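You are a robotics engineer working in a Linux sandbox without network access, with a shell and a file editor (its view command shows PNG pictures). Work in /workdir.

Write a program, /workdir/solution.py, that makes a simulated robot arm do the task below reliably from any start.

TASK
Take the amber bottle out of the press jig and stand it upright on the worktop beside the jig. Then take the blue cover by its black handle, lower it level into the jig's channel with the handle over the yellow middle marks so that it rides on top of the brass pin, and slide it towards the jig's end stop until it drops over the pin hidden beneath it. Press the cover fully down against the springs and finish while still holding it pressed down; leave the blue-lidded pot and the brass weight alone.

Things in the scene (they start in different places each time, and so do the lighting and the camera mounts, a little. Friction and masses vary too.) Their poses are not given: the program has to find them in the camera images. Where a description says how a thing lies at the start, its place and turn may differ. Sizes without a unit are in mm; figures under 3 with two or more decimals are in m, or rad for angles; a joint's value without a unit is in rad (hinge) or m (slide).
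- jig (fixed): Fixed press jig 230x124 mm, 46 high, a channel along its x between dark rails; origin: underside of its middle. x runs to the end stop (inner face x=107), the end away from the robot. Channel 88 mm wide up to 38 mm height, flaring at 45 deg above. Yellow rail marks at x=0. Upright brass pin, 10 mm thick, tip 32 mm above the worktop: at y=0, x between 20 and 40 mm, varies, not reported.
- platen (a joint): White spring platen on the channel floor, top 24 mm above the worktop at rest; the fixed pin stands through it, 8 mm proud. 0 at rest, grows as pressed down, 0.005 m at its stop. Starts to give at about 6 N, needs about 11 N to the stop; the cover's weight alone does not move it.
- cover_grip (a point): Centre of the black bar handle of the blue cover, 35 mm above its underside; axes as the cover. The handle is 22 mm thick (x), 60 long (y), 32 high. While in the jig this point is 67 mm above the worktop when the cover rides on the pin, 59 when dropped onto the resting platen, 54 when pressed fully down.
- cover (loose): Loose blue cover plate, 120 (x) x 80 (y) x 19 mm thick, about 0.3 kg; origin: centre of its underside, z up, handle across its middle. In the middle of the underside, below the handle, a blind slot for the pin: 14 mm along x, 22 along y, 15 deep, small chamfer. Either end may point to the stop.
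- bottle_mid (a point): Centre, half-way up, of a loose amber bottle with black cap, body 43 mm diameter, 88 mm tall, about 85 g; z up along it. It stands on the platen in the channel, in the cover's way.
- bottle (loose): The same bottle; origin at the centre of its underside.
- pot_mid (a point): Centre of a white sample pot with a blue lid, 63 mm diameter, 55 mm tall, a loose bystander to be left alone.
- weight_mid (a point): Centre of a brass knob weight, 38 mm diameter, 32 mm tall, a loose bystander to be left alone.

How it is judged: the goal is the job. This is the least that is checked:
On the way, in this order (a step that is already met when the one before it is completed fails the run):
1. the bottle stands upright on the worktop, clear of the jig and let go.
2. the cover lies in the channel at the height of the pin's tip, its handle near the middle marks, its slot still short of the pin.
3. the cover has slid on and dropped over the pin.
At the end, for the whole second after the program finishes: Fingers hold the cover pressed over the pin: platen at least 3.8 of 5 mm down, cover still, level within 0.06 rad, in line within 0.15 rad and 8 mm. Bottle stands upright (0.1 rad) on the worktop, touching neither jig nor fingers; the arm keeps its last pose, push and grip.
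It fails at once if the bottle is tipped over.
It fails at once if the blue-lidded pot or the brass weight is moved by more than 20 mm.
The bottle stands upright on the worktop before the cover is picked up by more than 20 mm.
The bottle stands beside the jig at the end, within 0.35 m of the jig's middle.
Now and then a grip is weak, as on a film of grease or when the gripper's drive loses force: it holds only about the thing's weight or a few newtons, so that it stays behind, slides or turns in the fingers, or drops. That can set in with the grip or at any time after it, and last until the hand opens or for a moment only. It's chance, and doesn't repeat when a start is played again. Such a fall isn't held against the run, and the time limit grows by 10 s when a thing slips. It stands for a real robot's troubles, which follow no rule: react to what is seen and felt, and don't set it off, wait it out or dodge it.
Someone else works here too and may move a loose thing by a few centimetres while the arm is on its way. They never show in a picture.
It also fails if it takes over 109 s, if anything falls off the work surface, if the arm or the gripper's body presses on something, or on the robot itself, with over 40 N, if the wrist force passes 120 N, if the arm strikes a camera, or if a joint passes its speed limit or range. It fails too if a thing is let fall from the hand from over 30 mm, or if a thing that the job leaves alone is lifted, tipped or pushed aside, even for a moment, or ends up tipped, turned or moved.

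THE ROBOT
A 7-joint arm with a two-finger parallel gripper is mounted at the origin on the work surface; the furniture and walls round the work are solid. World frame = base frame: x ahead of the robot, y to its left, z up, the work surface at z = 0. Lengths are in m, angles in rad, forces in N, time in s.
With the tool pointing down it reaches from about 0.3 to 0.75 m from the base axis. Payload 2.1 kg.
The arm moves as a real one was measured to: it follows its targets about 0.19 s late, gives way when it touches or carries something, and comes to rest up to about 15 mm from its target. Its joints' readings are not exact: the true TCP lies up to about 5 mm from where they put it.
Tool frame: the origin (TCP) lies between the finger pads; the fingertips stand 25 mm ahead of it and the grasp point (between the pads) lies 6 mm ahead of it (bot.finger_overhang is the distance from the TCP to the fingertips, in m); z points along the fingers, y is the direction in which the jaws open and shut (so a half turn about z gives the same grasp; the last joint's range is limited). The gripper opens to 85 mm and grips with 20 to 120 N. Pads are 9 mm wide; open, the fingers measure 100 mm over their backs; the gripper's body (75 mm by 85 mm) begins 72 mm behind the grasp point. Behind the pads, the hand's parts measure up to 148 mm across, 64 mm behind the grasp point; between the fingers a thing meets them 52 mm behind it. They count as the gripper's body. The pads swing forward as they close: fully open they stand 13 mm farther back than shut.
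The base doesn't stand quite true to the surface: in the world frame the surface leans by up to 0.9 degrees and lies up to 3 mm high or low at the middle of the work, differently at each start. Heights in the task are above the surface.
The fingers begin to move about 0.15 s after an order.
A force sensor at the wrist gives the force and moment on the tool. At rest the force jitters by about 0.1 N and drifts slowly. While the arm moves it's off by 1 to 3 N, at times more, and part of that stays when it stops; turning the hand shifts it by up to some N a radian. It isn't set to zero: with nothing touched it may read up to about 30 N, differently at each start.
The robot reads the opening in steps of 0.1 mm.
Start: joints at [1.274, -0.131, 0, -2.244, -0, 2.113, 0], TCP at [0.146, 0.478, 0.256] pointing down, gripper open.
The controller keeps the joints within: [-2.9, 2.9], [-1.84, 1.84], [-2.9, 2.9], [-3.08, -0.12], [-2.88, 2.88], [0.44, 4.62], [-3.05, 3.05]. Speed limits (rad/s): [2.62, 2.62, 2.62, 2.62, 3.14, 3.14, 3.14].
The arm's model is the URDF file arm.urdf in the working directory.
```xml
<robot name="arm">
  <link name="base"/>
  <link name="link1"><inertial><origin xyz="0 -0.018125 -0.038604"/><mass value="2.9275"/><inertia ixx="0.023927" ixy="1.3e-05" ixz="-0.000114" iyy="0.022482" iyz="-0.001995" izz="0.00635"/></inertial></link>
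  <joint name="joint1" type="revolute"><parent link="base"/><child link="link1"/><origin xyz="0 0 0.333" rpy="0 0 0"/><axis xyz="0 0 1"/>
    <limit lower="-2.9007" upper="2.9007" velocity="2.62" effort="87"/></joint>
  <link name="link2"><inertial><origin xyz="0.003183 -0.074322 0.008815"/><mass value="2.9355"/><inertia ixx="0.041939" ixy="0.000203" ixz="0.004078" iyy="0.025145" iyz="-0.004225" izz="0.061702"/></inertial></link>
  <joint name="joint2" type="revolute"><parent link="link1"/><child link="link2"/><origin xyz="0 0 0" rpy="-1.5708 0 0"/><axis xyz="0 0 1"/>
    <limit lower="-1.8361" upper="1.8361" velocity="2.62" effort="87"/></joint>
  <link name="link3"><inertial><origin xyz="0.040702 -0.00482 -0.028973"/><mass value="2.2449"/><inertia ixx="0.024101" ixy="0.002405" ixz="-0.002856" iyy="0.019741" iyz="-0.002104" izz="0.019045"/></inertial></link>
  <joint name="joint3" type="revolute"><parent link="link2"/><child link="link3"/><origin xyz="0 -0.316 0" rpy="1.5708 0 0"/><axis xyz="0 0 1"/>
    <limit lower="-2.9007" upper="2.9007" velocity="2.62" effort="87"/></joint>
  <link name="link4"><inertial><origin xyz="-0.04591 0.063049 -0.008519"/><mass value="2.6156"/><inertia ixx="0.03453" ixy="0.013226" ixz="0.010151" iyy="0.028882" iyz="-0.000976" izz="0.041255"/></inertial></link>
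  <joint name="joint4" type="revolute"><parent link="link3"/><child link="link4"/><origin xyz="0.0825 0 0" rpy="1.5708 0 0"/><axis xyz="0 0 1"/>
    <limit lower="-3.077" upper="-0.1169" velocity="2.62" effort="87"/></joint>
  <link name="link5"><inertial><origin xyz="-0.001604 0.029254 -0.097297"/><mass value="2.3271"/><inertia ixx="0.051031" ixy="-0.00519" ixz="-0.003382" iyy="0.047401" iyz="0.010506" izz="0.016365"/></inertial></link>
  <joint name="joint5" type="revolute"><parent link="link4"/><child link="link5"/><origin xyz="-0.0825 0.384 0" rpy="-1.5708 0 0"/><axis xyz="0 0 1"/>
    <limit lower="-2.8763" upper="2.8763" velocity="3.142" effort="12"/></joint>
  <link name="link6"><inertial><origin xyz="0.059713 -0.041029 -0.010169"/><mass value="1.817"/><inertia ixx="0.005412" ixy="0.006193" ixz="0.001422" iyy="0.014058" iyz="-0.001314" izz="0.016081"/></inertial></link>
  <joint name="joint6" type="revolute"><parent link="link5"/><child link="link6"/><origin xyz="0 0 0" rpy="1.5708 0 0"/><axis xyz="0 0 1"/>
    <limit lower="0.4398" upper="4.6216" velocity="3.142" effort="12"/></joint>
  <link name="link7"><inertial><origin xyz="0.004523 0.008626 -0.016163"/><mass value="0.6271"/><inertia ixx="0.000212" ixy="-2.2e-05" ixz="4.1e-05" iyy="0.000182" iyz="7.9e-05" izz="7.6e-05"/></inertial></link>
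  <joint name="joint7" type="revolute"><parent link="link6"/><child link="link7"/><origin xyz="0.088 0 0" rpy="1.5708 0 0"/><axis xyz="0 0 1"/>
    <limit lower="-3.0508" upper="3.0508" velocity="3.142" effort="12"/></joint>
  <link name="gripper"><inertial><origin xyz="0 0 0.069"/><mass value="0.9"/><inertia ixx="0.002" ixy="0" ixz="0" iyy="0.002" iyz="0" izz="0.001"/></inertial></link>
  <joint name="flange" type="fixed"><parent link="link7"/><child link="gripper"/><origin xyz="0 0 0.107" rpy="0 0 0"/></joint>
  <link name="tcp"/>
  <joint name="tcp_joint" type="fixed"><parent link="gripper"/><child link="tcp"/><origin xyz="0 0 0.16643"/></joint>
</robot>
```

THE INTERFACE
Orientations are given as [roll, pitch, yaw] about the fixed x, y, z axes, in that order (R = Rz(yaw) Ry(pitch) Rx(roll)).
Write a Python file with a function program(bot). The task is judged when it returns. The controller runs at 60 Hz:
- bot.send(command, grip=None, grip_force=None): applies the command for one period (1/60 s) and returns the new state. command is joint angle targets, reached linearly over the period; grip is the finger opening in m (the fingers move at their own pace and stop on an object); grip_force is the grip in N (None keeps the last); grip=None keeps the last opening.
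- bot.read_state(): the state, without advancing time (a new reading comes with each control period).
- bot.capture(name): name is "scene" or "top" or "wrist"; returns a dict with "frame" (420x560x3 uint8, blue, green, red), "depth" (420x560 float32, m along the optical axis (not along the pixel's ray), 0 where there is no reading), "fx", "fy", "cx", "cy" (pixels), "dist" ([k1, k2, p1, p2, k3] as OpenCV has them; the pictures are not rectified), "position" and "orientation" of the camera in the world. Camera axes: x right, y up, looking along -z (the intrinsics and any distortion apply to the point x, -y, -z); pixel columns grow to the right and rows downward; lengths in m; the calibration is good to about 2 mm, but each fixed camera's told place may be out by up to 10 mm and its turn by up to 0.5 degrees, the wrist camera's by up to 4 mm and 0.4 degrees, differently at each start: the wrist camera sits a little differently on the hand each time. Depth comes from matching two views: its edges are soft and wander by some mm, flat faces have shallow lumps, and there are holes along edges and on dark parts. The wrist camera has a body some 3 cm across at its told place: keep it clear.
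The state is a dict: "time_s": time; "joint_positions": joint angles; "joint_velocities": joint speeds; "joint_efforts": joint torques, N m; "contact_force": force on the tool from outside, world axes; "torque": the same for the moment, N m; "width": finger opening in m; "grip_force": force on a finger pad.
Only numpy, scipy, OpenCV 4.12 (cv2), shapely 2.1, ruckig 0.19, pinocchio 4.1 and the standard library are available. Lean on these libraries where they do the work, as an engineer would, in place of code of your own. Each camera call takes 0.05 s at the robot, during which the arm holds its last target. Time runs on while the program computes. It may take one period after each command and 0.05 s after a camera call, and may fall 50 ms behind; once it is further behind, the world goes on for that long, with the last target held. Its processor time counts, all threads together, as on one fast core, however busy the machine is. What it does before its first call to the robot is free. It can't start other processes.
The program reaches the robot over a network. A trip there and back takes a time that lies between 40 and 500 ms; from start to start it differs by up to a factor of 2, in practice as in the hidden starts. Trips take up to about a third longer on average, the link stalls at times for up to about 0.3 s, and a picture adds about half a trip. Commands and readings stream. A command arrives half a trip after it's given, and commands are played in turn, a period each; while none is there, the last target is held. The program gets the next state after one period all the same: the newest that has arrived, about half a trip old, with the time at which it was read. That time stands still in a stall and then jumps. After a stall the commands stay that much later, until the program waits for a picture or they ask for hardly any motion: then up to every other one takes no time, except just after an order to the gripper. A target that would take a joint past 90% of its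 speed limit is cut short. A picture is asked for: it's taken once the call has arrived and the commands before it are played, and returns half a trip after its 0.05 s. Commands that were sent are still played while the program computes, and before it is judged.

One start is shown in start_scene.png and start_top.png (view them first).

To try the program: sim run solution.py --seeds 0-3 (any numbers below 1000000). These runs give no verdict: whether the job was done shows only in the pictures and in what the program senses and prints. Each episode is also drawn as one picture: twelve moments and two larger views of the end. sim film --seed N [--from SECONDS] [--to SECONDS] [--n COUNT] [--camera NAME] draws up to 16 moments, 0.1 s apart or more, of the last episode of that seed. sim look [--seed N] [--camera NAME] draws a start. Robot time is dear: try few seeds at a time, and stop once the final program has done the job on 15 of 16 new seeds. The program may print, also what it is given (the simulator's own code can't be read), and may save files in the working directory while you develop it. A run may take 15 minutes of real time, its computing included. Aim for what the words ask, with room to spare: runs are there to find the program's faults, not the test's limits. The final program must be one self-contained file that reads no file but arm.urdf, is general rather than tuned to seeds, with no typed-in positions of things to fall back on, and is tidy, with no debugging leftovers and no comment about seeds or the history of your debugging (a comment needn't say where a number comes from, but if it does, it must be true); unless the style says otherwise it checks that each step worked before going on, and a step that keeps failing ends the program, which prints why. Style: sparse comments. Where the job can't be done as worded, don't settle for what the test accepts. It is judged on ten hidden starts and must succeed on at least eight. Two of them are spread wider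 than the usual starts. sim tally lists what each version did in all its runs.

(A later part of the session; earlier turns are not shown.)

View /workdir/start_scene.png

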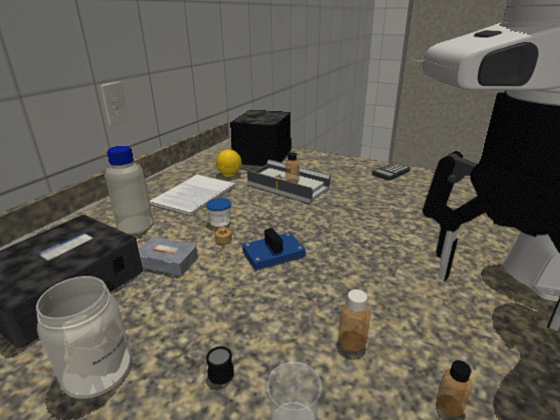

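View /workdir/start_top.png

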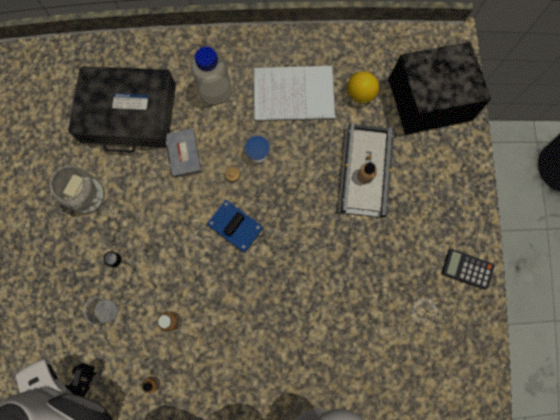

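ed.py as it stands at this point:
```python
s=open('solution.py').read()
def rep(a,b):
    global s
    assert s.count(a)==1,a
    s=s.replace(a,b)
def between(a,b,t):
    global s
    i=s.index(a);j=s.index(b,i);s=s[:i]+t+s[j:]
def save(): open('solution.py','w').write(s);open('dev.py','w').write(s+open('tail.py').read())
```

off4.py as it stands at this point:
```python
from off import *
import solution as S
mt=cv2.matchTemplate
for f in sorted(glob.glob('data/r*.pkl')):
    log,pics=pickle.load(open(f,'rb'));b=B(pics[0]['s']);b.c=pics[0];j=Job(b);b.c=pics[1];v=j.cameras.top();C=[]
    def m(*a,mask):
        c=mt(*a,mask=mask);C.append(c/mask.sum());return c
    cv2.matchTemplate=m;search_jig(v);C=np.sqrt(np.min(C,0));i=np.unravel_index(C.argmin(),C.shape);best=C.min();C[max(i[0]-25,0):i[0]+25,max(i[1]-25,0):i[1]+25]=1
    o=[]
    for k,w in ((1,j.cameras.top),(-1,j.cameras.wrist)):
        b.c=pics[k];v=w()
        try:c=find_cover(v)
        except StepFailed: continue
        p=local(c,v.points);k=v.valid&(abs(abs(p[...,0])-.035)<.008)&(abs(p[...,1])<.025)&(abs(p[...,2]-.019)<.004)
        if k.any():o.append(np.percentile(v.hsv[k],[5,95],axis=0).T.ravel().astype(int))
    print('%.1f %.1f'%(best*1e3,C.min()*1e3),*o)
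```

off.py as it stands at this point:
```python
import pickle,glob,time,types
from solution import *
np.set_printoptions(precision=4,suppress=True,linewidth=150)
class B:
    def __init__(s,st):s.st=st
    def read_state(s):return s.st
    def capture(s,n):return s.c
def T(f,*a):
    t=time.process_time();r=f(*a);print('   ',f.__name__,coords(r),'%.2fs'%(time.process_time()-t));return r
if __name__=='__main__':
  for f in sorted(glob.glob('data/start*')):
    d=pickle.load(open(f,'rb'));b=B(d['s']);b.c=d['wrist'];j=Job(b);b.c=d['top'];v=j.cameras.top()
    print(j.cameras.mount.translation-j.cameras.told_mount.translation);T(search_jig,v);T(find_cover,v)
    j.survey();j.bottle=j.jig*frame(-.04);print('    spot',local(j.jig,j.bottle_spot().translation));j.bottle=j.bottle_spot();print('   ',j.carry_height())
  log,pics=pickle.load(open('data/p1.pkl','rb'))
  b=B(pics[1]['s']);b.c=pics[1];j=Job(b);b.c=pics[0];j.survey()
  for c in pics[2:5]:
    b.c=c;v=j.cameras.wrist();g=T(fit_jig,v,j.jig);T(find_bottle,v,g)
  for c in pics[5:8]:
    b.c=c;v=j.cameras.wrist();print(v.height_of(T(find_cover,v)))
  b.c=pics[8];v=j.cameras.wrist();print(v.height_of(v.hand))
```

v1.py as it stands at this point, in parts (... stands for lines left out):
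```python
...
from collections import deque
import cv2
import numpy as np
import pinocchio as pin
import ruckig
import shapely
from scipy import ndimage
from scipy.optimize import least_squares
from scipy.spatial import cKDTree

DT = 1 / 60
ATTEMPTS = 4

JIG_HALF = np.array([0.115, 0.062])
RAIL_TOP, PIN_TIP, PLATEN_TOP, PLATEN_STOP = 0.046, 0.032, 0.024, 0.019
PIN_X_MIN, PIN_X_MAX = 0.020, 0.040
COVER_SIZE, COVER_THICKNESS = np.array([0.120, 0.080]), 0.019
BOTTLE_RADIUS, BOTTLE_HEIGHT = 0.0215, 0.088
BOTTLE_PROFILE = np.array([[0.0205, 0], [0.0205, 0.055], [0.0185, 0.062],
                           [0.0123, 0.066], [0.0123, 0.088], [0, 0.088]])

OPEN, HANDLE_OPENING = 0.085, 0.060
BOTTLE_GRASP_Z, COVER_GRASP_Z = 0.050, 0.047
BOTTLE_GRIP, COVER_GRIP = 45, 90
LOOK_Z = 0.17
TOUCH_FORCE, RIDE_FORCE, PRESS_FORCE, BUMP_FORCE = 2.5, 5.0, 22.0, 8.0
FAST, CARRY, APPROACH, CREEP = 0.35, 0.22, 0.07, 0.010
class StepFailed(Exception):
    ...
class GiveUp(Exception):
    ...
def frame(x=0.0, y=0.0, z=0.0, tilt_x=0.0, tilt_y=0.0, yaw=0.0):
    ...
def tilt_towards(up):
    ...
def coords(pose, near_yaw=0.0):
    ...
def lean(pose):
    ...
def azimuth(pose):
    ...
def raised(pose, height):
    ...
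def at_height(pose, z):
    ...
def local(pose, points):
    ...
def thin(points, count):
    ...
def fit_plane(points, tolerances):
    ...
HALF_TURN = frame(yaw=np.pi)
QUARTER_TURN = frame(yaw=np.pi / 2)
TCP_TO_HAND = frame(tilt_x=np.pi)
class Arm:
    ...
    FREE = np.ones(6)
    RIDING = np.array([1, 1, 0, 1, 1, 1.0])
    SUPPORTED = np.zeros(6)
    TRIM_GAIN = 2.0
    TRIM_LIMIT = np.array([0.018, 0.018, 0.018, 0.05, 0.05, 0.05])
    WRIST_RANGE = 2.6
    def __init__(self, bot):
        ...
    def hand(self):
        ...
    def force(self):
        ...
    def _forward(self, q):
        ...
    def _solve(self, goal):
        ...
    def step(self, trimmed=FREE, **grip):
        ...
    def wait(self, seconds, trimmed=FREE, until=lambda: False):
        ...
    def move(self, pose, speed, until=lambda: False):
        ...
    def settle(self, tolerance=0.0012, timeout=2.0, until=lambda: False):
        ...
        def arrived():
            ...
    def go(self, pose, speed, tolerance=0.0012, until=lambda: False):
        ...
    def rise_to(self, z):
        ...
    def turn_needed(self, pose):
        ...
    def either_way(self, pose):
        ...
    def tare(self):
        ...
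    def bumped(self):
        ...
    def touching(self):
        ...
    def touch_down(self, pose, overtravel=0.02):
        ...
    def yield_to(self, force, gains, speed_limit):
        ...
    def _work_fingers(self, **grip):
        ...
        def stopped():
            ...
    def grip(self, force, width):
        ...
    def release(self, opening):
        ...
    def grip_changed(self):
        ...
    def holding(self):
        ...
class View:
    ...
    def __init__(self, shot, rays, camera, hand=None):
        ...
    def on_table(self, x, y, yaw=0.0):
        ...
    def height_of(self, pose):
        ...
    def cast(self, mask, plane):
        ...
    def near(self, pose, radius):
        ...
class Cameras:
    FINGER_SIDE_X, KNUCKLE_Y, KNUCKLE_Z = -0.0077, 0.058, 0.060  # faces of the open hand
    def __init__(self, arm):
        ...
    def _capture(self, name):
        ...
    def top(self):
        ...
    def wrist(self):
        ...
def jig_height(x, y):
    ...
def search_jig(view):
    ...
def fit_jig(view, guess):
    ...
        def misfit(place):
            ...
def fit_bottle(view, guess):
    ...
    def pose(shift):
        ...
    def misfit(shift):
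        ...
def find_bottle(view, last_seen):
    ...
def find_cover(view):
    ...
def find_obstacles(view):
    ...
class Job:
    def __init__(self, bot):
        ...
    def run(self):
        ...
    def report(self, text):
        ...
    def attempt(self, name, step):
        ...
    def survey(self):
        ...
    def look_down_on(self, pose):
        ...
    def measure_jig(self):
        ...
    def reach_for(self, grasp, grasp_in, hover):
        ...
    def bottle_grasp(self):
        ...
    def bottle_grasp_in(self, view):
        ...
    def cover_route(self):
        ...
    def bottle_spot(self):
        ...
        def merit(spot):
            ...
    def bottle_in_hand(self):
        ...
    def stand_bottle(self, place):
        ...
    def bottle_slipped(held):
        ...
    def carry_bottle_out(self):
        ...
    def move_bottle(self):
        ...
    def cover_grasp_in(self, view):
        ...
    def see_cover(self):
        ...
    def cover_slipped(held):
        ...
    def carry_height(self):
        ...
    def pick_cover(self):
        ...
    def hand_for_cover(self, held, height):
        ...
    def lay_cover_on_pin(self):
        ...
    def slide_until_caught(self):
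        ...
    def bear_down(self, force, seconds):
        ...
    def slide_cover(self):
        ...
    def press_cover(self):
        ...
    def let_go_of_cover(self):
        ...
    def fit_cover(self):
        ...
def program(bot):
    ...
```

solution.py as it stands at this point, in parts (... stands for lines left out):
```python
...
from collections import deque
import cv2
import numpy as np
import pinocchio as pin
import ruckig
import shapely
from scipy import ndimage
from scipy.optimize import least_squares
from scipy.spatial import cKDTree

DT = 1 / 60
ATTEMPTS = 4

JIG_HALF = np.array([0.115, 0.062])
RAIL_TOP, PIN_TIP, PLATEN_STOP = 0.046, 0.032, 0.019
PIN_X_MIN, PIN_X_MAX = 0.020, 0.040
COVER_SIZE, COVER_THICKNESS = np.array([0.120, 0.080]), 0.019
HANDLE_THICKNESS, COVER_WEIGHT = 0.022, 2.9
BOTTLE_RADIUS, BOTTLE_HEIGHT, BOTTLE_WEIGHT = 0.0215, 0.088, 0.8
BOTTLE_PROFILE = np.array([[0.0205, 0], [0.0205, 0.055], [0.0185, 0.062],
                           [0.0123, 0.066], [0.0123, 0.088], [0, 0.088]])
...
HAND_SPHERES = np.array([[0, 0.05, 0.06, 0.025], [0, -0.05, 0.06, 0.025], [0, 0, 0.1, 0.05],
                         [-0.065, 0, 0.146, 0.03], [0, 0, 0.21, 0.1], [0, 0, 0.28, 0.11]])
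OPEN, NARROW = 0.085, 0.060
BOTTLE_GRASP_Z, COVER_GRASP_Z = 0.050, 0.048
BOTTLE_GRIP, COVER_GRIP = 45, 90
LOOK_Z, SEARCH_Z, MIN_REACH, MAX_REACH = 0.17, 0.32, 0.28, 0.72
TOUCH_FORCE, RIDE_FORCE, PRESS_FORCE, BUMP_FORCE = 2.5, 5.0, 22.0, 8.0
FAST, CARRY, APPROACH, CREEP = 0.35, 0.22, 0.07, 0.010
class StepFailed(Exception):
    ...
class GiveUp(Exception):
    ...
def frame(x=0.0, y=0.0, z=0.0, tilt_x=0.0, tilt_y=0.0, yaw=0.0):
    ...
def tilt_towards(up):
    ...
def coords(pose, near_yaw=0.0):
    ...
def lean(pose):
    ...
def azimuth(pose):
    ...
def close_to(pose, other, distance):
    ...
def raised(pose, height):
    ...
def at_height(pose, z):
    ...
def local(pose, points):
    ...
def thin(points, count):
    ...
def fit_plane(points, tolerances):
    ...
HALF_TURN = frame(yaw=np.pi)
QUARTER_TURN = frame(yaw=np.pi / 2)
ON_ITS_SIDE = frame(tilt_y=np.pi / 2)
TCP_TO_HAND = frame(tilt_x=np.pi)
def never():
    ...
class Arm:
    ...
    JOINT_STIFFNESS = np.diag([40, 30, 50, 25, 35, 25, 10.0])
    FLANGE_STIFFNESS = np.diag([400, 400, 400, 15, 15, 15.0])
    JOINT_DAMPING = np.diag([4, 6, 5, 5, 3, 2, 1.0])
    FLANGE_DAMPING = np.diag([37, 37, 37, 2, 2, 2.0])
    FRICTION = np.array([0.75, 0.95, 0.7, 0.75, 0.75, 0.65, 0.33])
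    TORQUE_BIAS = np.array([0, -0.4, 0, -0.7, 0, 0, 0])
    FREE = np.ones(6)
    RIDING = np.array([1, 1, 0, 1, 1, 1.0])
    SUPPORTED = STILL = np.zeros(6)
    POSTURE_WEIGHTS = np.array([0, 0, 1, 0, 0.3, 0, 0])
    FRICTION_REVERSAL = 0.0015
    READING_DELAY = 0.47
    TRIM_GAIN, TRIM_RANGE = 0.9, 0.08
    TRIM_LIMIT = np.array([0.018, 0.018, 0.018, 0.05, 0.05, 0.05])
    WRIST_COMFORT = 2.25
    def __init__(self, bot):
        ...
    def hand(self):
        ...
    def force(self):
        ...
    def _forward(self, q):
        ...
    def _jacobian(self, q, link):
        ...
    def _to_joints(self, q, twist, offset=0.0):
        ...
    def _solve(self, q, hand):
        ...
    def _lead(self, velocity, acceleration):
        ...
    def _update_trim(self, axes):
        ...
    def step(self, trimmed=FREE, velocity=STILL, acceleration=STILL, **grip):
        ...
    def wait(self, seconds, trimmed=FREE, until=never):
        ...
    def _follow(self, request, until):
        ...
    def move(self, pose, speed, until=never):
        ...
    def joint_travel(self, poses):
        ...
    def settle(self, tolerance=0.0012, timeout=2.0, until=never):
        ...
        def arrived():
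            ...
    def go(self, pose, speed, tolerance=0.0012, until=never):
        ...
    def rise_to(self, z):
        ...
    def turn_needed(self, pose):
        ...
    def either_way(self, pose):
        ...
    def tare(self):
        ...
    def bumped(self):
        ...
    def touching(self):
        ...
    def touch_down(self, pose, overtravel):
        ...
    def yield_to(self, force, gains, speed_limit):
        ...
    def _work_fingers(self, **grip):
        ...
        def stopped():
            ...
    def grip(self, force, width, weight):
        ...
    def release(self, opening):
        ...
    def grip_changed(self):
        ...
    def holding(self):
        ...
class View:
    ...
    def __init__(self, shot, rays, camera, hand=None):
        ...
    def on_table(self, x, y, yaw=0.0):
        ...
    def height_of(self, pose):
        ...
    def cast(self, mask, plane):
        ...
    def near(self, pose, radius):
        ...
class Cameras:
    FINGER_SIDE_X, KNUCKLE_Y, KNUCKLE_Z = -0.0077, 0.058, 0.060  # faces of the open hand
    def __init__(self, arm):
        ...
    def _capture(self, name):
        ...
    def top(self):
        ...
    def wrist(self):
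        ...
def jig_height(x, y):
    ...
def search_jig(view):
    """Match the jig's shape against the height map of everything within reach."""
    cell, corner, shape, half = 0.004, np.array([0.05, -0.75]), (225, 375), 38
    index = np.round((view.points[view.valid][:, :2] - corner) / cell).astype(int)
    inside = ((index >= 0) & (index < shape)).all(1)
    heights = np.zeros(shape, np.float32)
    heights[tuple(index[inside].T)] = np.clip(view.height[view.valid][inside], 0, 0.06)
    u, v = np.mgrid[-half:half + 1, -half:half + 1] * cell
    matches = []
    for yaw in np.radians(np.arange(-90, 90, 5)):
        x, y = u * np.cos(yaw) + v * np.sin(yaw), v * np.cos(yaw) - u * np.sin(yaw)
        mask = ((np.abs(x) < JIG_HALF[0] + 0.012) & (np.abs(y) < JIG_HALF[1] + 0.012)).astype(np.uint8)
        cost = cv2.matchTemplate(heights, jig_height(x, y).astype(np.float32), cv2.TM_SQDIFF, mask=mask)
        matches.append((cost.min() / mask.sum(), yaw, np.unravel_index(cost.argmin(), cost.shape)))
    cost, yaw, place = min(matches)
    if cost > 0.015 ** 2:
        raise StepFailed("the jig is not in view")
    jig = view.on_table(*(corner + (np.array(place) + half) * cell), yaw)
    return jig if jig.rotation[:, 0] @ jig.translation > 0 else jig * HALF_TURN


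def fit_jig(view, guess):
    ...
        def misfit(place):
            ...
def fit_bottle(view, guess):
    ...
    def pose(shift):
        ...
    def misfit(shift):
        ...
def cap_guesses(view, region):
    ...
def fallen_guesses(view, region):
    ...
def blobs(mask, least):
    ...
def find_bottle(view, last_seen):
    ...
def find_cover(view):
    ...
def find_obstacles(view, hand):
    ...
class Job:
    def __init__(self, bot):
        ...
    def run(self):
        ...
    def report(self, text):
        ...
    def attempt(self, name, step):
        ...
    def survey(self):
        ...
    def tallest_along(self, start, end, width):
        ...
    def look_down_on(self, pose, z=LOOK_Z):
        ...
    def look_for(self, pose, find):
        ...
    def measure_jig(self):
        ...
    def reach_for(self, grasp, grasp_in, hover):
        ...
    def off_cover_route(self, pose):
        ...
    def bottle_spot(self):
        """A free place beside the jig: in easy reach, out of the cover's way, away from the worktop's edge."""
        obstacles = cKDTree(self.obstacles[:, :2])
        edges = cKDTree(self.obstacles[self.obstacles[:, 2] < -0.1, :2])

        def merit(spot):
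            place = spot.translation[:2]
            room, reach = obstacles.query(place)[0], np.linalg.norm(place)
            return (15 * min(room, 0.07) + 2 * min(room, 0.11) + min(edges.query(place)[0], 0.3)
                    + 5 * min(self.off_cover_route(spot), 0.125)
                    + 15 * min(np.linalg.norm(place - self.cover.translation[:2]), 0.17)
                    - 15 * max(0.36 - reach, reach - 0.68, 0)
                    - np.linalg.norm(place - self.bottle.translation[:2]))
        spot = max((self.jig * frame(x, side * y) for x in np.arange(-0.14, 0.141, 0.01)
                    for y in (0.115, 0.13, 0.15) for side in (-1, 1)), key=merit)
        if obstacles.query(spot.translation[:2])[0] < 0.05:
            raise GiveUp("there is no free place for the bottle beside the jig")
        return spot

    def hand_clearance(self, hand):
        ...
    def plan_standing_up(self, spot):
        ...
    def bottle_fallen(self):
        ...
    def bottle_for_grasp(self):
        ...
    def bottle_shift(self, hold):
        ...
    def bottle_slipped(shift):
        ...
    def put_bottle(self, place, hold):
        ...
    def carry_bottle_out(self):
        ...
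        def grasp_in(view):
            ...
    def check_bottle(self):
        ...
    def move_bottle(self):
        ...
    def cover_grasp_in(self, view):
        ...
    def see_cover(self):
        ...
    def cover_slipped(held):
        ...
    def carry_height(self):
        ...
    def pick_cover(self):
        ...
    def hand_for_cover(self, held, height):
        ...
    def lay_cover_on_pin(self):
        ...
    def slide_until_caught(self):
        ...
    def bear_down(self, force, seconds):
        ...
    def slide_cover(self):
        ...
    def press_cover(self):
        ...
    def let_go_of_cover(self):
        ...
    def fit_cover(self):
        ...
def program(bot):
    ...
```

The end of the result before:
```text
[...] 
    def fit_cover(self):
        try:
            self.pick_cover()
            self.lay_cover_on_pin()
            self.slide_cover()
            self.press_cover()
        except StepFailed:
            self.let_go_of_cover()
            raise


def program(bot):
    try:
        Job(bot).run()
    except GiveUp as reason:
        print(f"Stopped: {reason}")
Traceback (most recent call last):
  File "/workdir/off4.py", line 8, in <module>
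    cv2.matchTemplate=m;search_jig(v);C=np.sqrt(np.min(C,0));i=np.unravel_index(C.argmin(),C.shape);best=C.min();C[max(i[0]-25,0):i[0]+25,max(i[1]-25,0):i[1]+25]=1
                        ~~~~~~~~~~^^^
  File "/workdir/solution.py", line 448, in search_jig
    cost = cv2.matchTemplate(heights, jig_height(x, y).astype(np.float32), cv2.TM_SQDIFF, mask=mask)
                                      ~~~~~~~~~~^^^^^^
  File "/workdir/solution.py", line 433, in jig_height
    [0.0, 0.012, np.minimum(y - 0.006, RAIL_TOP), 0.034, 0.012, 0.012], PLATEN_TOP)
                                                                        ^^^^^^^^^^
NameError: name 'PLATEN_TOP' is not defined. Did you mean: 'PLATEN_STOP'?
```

```bash
cd /workdir; python3 - <<'E'
from ed import *
rep("RAIL_TOP, PIN_TIP, PLATEN_STOP = 0.046, 0.032, 0.019","RAIL_TOP, PIN_TIP, PLATEN_TOP, PLATEN_STOP = 0.046, 0.032, 0.024, 0.019")
rep('''        edges = cKD''','''        tall = cKDTree(self.obstacles[self.obstacles[:, 2] > 0.08, :2])
        edges = cKD''')
rep('''                    + 5 * min(self.off''','''                    + 15 * min(tall.query(place)[0], 0.11)
                    + 5 * min(self.off''')
save()
E
export OMP_NUM_THREADS=1; python3 off4.py; python3 off.py | grep -A1 spot | paste - - - | head -8
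```

```text
11.8 19.8 [107 111 146 172  98 107] [108 109 192 199  74 143]
10.9 18.4 [107 108 173 193 129 138]
12.0 20.5 [107 109 169 195 111 122] [109 109 188 192  72 176]
11.1 18.4 [105 108 166 187 112 120] [108 109 144 182  86 177]
11.6 20.4 [107 108 171 191 129 138] [108 109 183 188 101 105]
11.2 19.8 [106 108 177 200 122 132]
11.5 20.0 [106 109 175 200 118 128] [108 110 184 193  57 177]
12.4 20.3 [105 107 174 194 134 143] [108 109 175 190  88 154]
10.9 18.4 [107 108 173 193 129 138] [108 109 190 196  72 162]
11.4 20.0 [107 109 151 168 127 136] [107 108 184 189  94 188]
11.1 19.4 [107 109 151 167 127 135]
12.2 19.6 [108 111 146 169  98 107]
12.1 20.0 [105 107 168 192 110 119] [107 108 186 192  62  86]
11.5 19.0 [107 109 175 194 135 144] [108 109 178 187  69  72]
12.1 20.3 [105 107 174 194 134 142] [108 109 177 190  90 161]
    spot [ 0.13   0.115 -0.   ]	    0.066	--
    spot [-0.01 -0.13 -0.  ]	    0.066	--
    spot [-0.05  -0.115  0.   ]	    0.066	--
    spot [-0.09  -0.115  0.   ]	    0.066	--
    spot [ 0.09   0.115 -0.   ]	    0.066	--
    spot [-0.14   0.115 -0.   ]	    0.066	--
    spot [0.07 0.15 0.  ]	    0.066	--
    spot [-0.07  -0.115  0.   ]	    0.066
```

```bash
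cd /workdir; sed -i 's/cost > 0.015 \*\* 2/cost > 0.017 ** 2/' solution.py; sim run solution.py --seeds 100-107 | grep -v "survey\|measure the jig: done\|drawn"
```

```text
seed 100: ran (45.58 s, 0.39 s of it while the program computed)
  peaks (forces smoothed over 0.04 s; joint_speed as a share of its limit): {'wrist_N': 18.93, 'joint_speed': 0.46}
  printed:
     18.7 s  stand the bottle beside the jig: done
     34.6 s  the cover rides on the pin, 1.3 mm from the marks, 32.0 mm high
     40.0 s  the cover dropped over the pin, 40.7 mm from the marks, 24.3 mm high
     44.1 s  the cover is pressed with 21 N, 19.2 mm high, -1.0 mm off line, leaning 0.003 rad
     44.1 s  fit and press the cover: done
seed 101: ran (45.43 s, 0.33 s of it while the program computed)
  peaks (forces smoothed over 0.04 s; joint_speed as a share of its limit): {'wrist_N': 19.13, 'joint_speed': 0.44}
  printed:
     19.3 s  stand the bottle beside the jig: done
     36.1 s  the cover rides on the pin, 1.0 mm from the marks, 32.0 mm high
     39.9 s  the cover dropped over the pin, 24.6 mm from the marks, 24.3 mm high
     43.9 s  the cover is pressed with 21 N, 19.1 mm high, 0.9 mm off line, leaning 0.004 rad
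     43.9 s  fit and press the cover: done
seed 102: ran (42.78 s, 0.35 s of it while the program computed)
  peaks (forces smoothed over 0.04 s; joint_speed as a share of its limit): {'wrist_N': 18.68, 'joint_speed': 0.52}; upsets: ['cover was moved 26 mm at 1.9 s']
  printed:
     19.1 s  stand the bottle beside the jig: done
     32.9 s  the cover rides on the pin, 1.4 mm from the marks, 32.1 mm high
     37.4 s  the cover dropped over the pin, 31.6 mm from the marks, 24.5 mm high
     41.3 s  the cover is pressed with 21 N, 19.3 mm high, 1.0 mm off line, leaning 0.004 rad
     41.3 s  fit and press the cover: done
seed 103: ran (45.47 s, 0.34 s of it while the program computed)
  peaks (forces smoothed over 0.04 s; joint_speed as a share of its limit): {'wrist_N': 17.77, 'joint_speed': 0.59}; upsets: ['cover was moved 18 mm at 2.6 s']
  printed:
     19.5 s  stand the bottle beside the jig: done
     35.4 s  the cover rides on the pin, 0.9 mm from the marks, 32.0 mm high
     40.3 s  the cover dropped over the pin, 35.9 mm from the marks, 24.5 mm high
     44.0 s  the cover is pressed with 20 N, 19.3 mm high, 0.9 mm off line, leaning 0.005 rad
     44.0 s  fit and press the cover: done
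seed 104: ran (43.65 s, 0.36 s of it while the program computed)
  peaks (forces smoothed over 0.04 s; joint_speed as a share of its limit): {'wrist_N': 19.01, 'joint_speed': 0.59}
  printed:
     19.1 s  stand the bottle beside the jig: done
     33.9 s  the cover rides on the pin, 1.5 mm from the marks, 32.1 mm high
     38.1 s  the cover dropped over the pin, 27.3 mm from the marks, 24.3 mm high
     42.1 s  the cover is pressed with 21 N, 19.3 mm high, 1.5 mm off line, leaning 0.004 rad
     42.1 s  fit and press the cover: done
seed 105: ran (41.87 s, 0.34 s of it while the program computed)
  peaks (forces smoothed over 0.04 s; joint_speed as a share of its limit): {'wrist_N': 18.22, 'joint_speed': 0.42}; upsets: ['cover was moved 29 mm at 18.7 s']
  printed:
     17.6 s  stand the bottle beside the jig: done
     32.8 s  the cover rides on the pin, 1.4 mm from the marks, 32.0 mm high
     36.7 s  the cover dropped over the pin, 25.1 mm from the marks, 24.3 mm high
     40.4 s  the cover is pressed with 21 N, 19.2 mm high, 0.8 mm off line, leaning 0.004 rad
     40.4 s  fit and press the cover: done
seed 106: ran (47.33 s, 0.37 s of it while the program computed)
  peaks (forces smoothed over 0.04 s; joint_speed as a share of its limit): {'wrist_N': 19.83, 'joint_speed': 0.41}
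  printed:
     18.2 s  stand the bottle beside the jig: done
     36.6 s  the cover rides on the pin, 1.9 mm from the marks, 32.0 mm high
     41.7 s  the cover dropped over the pin, 38.1 mm from the marks, 24.4 mm high
     45.9 s  the cover is pressed with 22 N, 19.3 mm high, 1.1 mm off line, leaning 0.004 rad
     45.9 s  fit and press the cover: done
seed 107: ran (42.61 s, 0.38 s of it while the program computed)
  peaks (forces smoothed over 0.04 s; joint_speed as a share of its limit): {'wrist_N': 19.69, 'joint_speed': 0.43}
  printed:
     18.7 s  stand the bottle beside the jig: done
     32.7 s  the cover rides on the pin, 1.1 mm from the marks, 32.2 mm high
     37.0 s  the cover dropped over the pin, 29.0 mm from the marks, 24.6 mm high
     41.1 s  the cover is pressed with 22 N, 19.3 mm high, 0.4 mm off line, leaning 0.004 rad
     41.1 s  fit and press the cover: done
8 run
```

```bash
cd /workdir; sim run solution.py --seeds 108-115 | grep -v "survey\|measure the jig: done\|drawn"; ls pics | grep "_1[01][0-9]"
```

```text
seed 108: ran (44.88 s, 0.46 s of it while the program computed)
  peaks (forces smoothed over 0.04 s; joint_speed as a share of its limit): {'wrist_N': 17.31, 'joint_speed': 0.6}; upsets: ['cover was moved 27 mm at 2.2 s']
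  printed:
     19.6 s  stand the bottle beside the jig: done
     35.8 s  the cover rides on the pin, 1.1 mm from the marks, 31.9 mm high
     39.5 s  the cover dropped over the pin, 24.0 mm from the marks, 24.2 mm high
     43.4 s  the cover is pressed with 21 N, 19.2 mm high, 0.9 mm off line, leaning 0.007 rad
     43.4 s  fit and press the cover: done
seed 109: ran (41.02 s, 0.45 s of it while the program computed)
  peaks (forces smoothed over 0.04 s; joint_speed as a share of its limit): {'wrist_N': 17.35, 'joint_speed': 0.42}
  printed:
     17.4 s  stand the bottle beside the jig: done
     31.3 s  the cover rides on the pin, 1.7 mm from the marks, 32.1 mm high
     35.7 s  the cover dropped over the pin, 30.9 mm from the marks, 24.4 mm high
     39.6 s  the cover is pressed with 20 N, 19.3 mm high, 0.9 mm off line, leaning 0.004 rad
     39.6 s  fit and press the cover: done
seed 110: ran (44.17 s, 0.42 s of it while the program computed)
  peaks (forces smoothed over 0.04 s; joint_speed as a share of its limit): {'wrist_N': 17.79, 'joint_speed': 0.55}
  printed:
     19.4 s  stand the bottle beside the jig: done
     34.8 s  the cover rides on the pin, 0.9 mm from the marks, 32.0 mm high
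     38.6 s  the cover dropped over the pin, 23.8 mm from the marks, 24.2 mm high
     42.6 s  the cover is pressed with 21 N, 19.2 mm high, 2.3 mm off line, leaning 0.003 rad
     42.6 s  fit and press the cover: done
seed 111: ran (41.53 s, 0.47 s of it while the program computed)
  peaks (forces smoothed over 0.04 s; joint_speed as a share of its limit): {'wrist_N': 20.96, 'joint_speed': 0.42}
  printed:
     18.4 s  stand the bottle beside the jig: done
     31.5 s  the cover rides on the pin, 2.0 mm from the marks, 31.9 mm high
     36.2 s  the cover dropped over the pin, 33.9 mm from the marks, 24.5 mm high
     40.0 s  the cover is pressed with 23 N, 19.2 mm high, 1.1 mm off line, leaning 0.005 rad
     40.0 s  fit and press the cover: done
seed 112: ran (42.74 s, 0.35 s of it while the program computed)
  peaks (forces smoothed over 0.04 s; joint_speed as a share of its limit): {'wrist_N': 19.26, 'joint_speed': 0.41}
  printed:
     18.1 s  stand the bottle beside the jig: done
     34.1 s  the cover rides on the pin, 2.1 mm from the marks, 32.0 mm high
     37.3 s  the cover dropped over the pin, 18.3 mm from the marks, 24.3 mm high
     41.2 s  the cover is pressed with 22 N, 19.3 mm high, -0.0 mm off line, leaning 0.002 rad
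     41.2 s  fit and press the cover: done
seed 113: ran (40.83 s, 0.35 s of it while the program computed)
  peaks (forces smoothed over 0.04 s; joint_speed as a share of its limit): {'wrist_N': 17.81, 'joint_speed': 0.43}
  printed:
     17.7 s  stand the bottle beside the jig: done
     31.5 s  the cover rides on the pin, 1.6 mm from the marks, 32.1 mm high
     35.6 s  the cover dropped over the pin, 28.4 mm from the marks, 24.5 mm high
     39.4 s  the cover is pressed with 21 N, 19.3 mm high, 0.9 mm off line, leaning 0.004 rad
     39.4 s  fit and press the cover: done
seed 114: ran (42.68 s, 0.38 s of it while the program computed)
  peaks (forces smoothed over 0.04 s; joint_speed as a share of its limit): {'wrist_N': 19.13, 'joint_speed': 0.61}
  printed:
     17.9 s  stand the bottle beside the jig: done
     33.0 s  the cover rides on the pin, 1.7 mm from the marks, 32.1 mm high
     37.5 s  the cover dropped over the pin, 30.2 mm from the marks, 24.6 mm high
     41.2 s  the cover is pressed with 21 N, 19.3 mm high, -0.3 mm off line, leaning 0.003 rad
     41.2 s  fit and press the cover: done
seed 115: ran (39.58 s, 0.36 s of it while the program computed)
  peaks (forces smoothed over 0.04 s; joint_speed as a share of its limit): {'wrist_N': 19.33, 'joint_speed': 0.47}
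  printed:
     18.0 s  stand the bottle beside the jig: done
     31.3 s  the cover rides on the pin, 1.5 mm from the marks, 32.3 mm high
     34.3 s  the cover dropped over the pin, 17.4 mm from the marks, 24.6 mm high
     38.1 s  the cover is pressed with 22 N, 19.4 mm high, 0.6 mm off line, leaning 0.002 rad
     38.1 s  fit and press the cover: done
8 run
film_32_100.png
film_32_101.png
film_32_102.png
film_32_103.png
film_32_104.png
film_32_105.png
film_32_106.png
film_32_107.png
film_40_108.png
film_40_109.png
film_40_110.png
film_40_111.png
film_40_112.png
film_40_113.png
film_40_114.png
film_40_115.png
```

```bash
cd /workdir; python3 -c "
import cv2,glob,numpy as np
im=[cv2.resize(cv2.imread(f)[675:],(660,248),interpolation=cv2.INTER_AREA) for f in sorted(glob.glob('pics/film_*_1[01][0-9].png'))];im+=[im[0]*0]*2
cv2.imwrite('m.png',np.vstack([np.hstack(im[i:i+3]) for i in range(0,18,3)]))"; sim tally; grep -n "#" solution.py; mkdir -p dev; mv $(ls *.py | grep -v '^solution.py$') dev/
```

View /workdir/m.png

```text
versions 1-2: 9 runs
version 3, dev.py: 2 runs, on seeds 0-1; peak wrist force 18 N, highest fall 0 mm, largest shift of a thing to be left alone 0 mm
version 4, dev.py: 4 runs, on seeds 2-5; peak wrist force 21 N, highest fall 0 mm, largest shift of a thing to be left alone 0 mm
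version 5, inj_a.py: 1 runs, on seeds 6; peak wrist force 4 N, highest fall 49 mm, largest shift of a thing to be left alone 0 mm
version 6, inj_c.py: 1 runs, on seeds 7; peak wrist force 19 N, highest fall 18 mm, largest shift of a thing to be left alone 0 mm
version 7, inj_d.py: 1 runs, on seeds 8; peak wrist force 19 N, highest fall 8 mm, largest shift of a thing to be left alone 0 mm
version 8, inj_a.py: 1 runs, on seeds 6; peak wrist force 20 N, highest fall 40 mm, largest shift of a thing to be left alone 0 mm
version 9, inj_b.py: 1 runs, on seeds 9; peak wrist force 73 N, highest fall 37 mm, largest shift of a thing to be left alone 0 mm
version 10, inj_t0.75.py: 1 runs, on seeds 10; peak wrist force 4 N, highest fall 4 mm, largest shift of a thing to be left alone 0 mm
version 11, inj_t-0.75.py: 1 runs, on seeds 5; peak wrist force 50 N, highest fall 5 mm, largest shift of a thing to be left alone 0 mm
version 12, inj_t1.py: 1 runs, on seeds 10; peak wrist force 17 N, highest fall 3 mm, largest shift of a thing to be left alone 0 mm
version 13, inj_t2.py: 1 runs, on seeds 4; peak wrist force 18 N, highest fall 2 mm, largest shift of a thing to be left alone 0 mm
version 14, solution.py as it stands: 16 runs, on seeds 100-115; peak wrist force 21 N, highest fall 0 mm, largest shift of a thing to be left alone 0 mm
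28:# Spheres (x, y, z, radius) round the gripper's body, the camera and the wrist.
47:# ---------------------------------------------------------------- geometry
115:# ---------------------------------------------------------------- arm
200:        # Readings come late, so only an error outside the span of the recent targets counts.
236:            # Trim learnt at one place does not hold at the next.
356:# ---------------------------------------------------------------- vision
392:    FINGER_SIDE_X, KNUCKLE_Y, KNUCKLE_Z = -0.0077, 0.058, 0.060  # faces of the open hand
512:    tops[tops] = (z < -0.018) | ((np.abs(y) < 0.036) & (z < 0.046))  # leave out the open hand
562:        # The outline takes in visible side faces and the depth smears hidden ones: keep the tighter bound.
587:# ---------------------------------------------------------------- the job
652:        shift = np.r_[(jig.translation - self.jig.translation)[:2], 0.0]  # the top camera's error
672:    # ---- bottle
821:    # ---- cover
```

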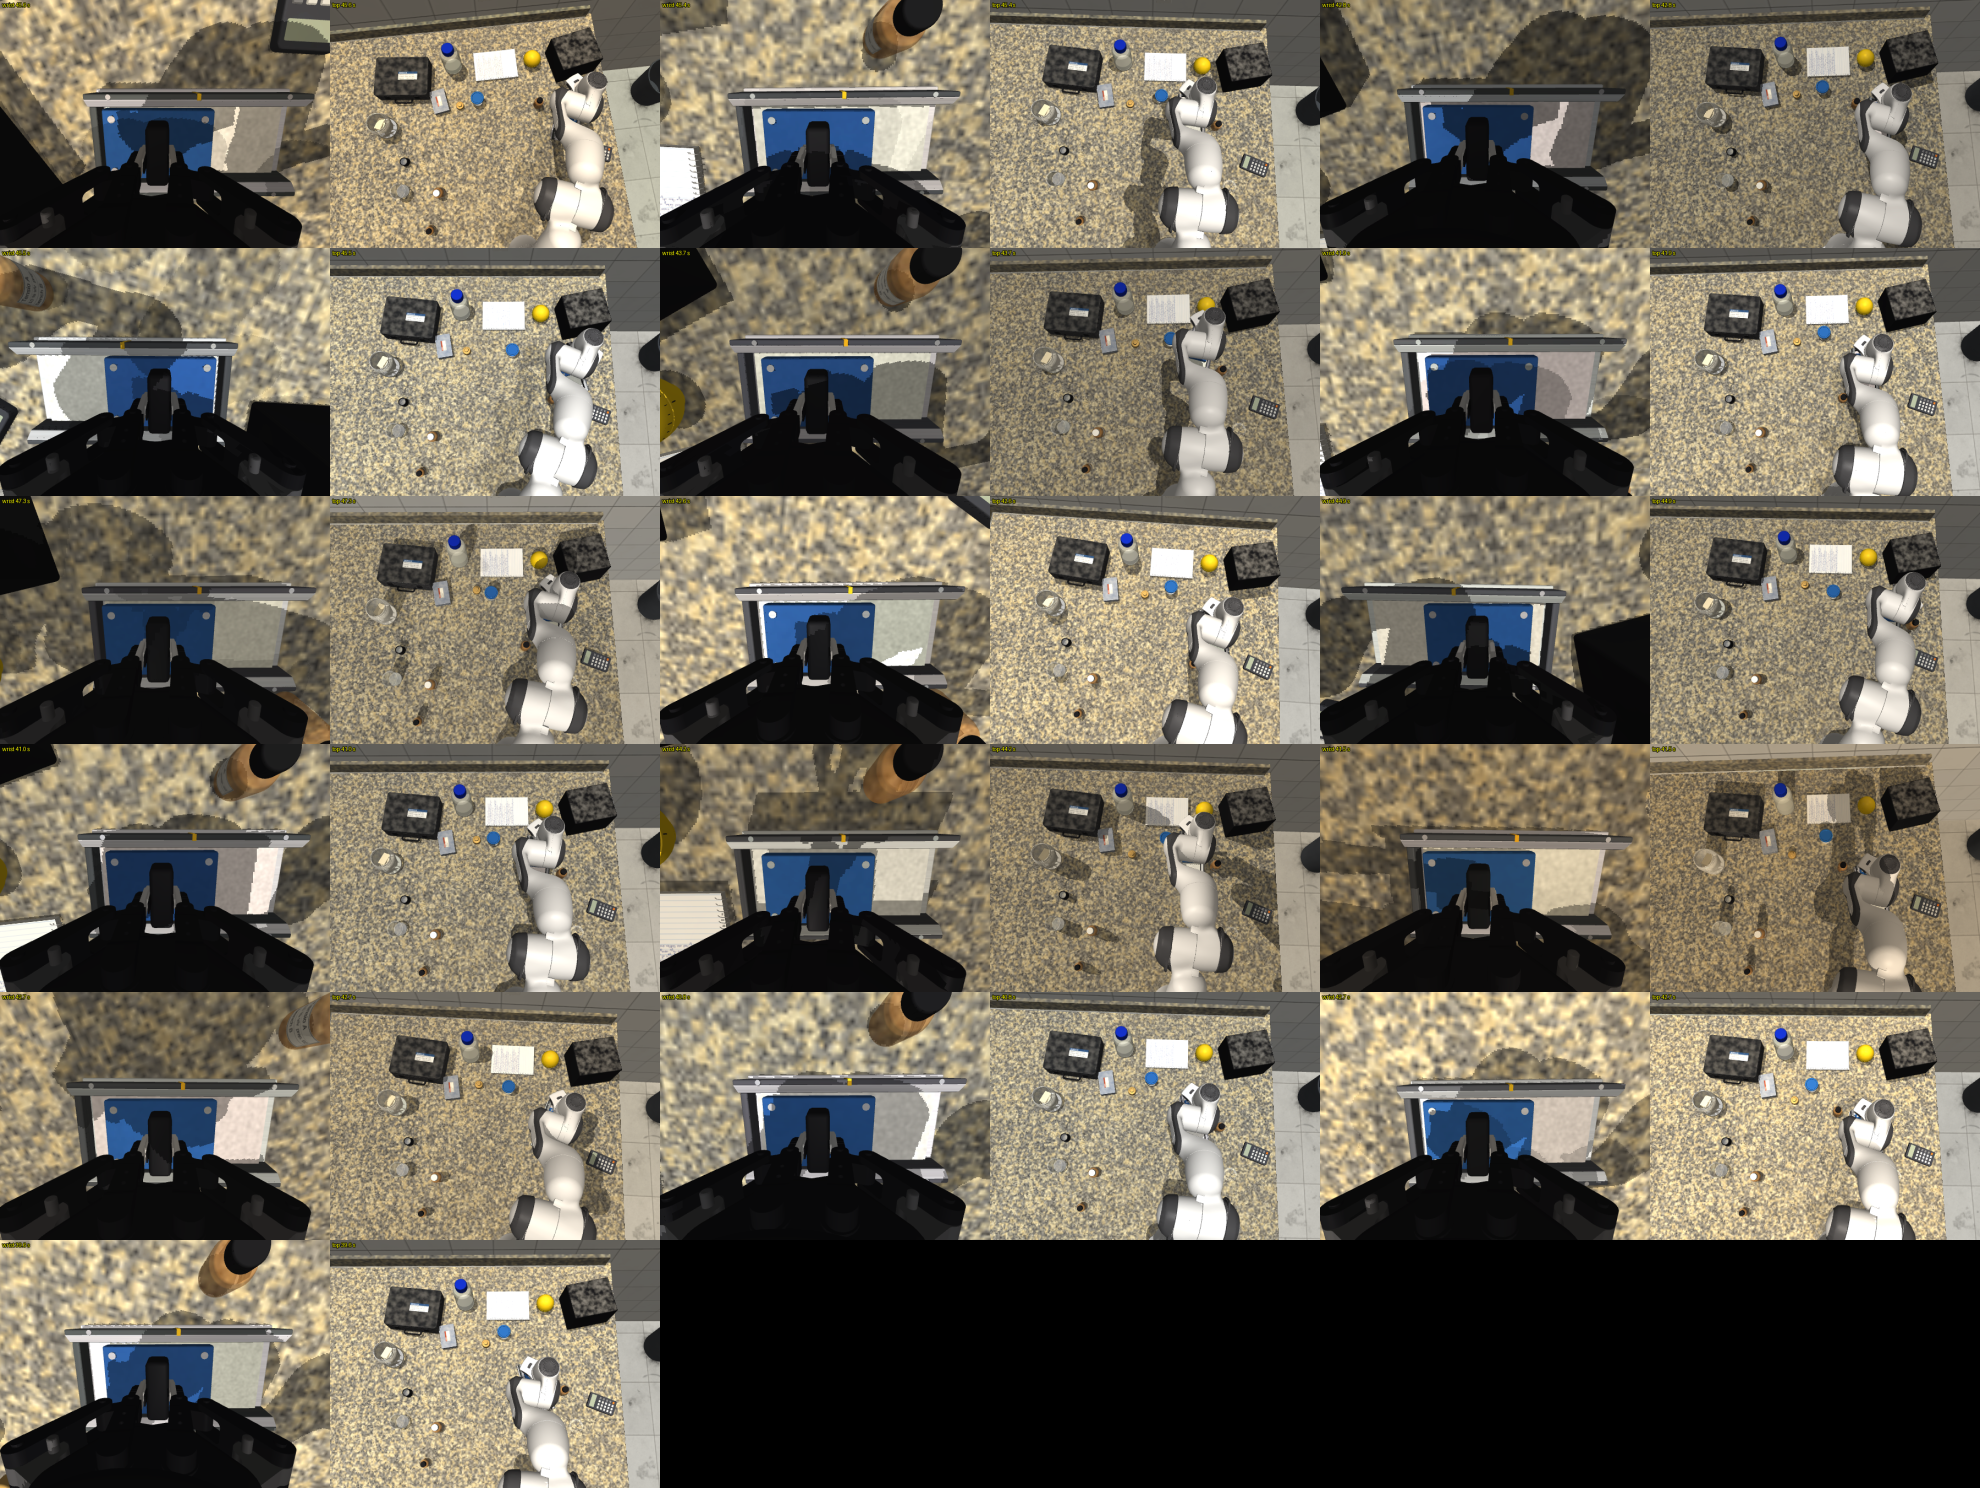

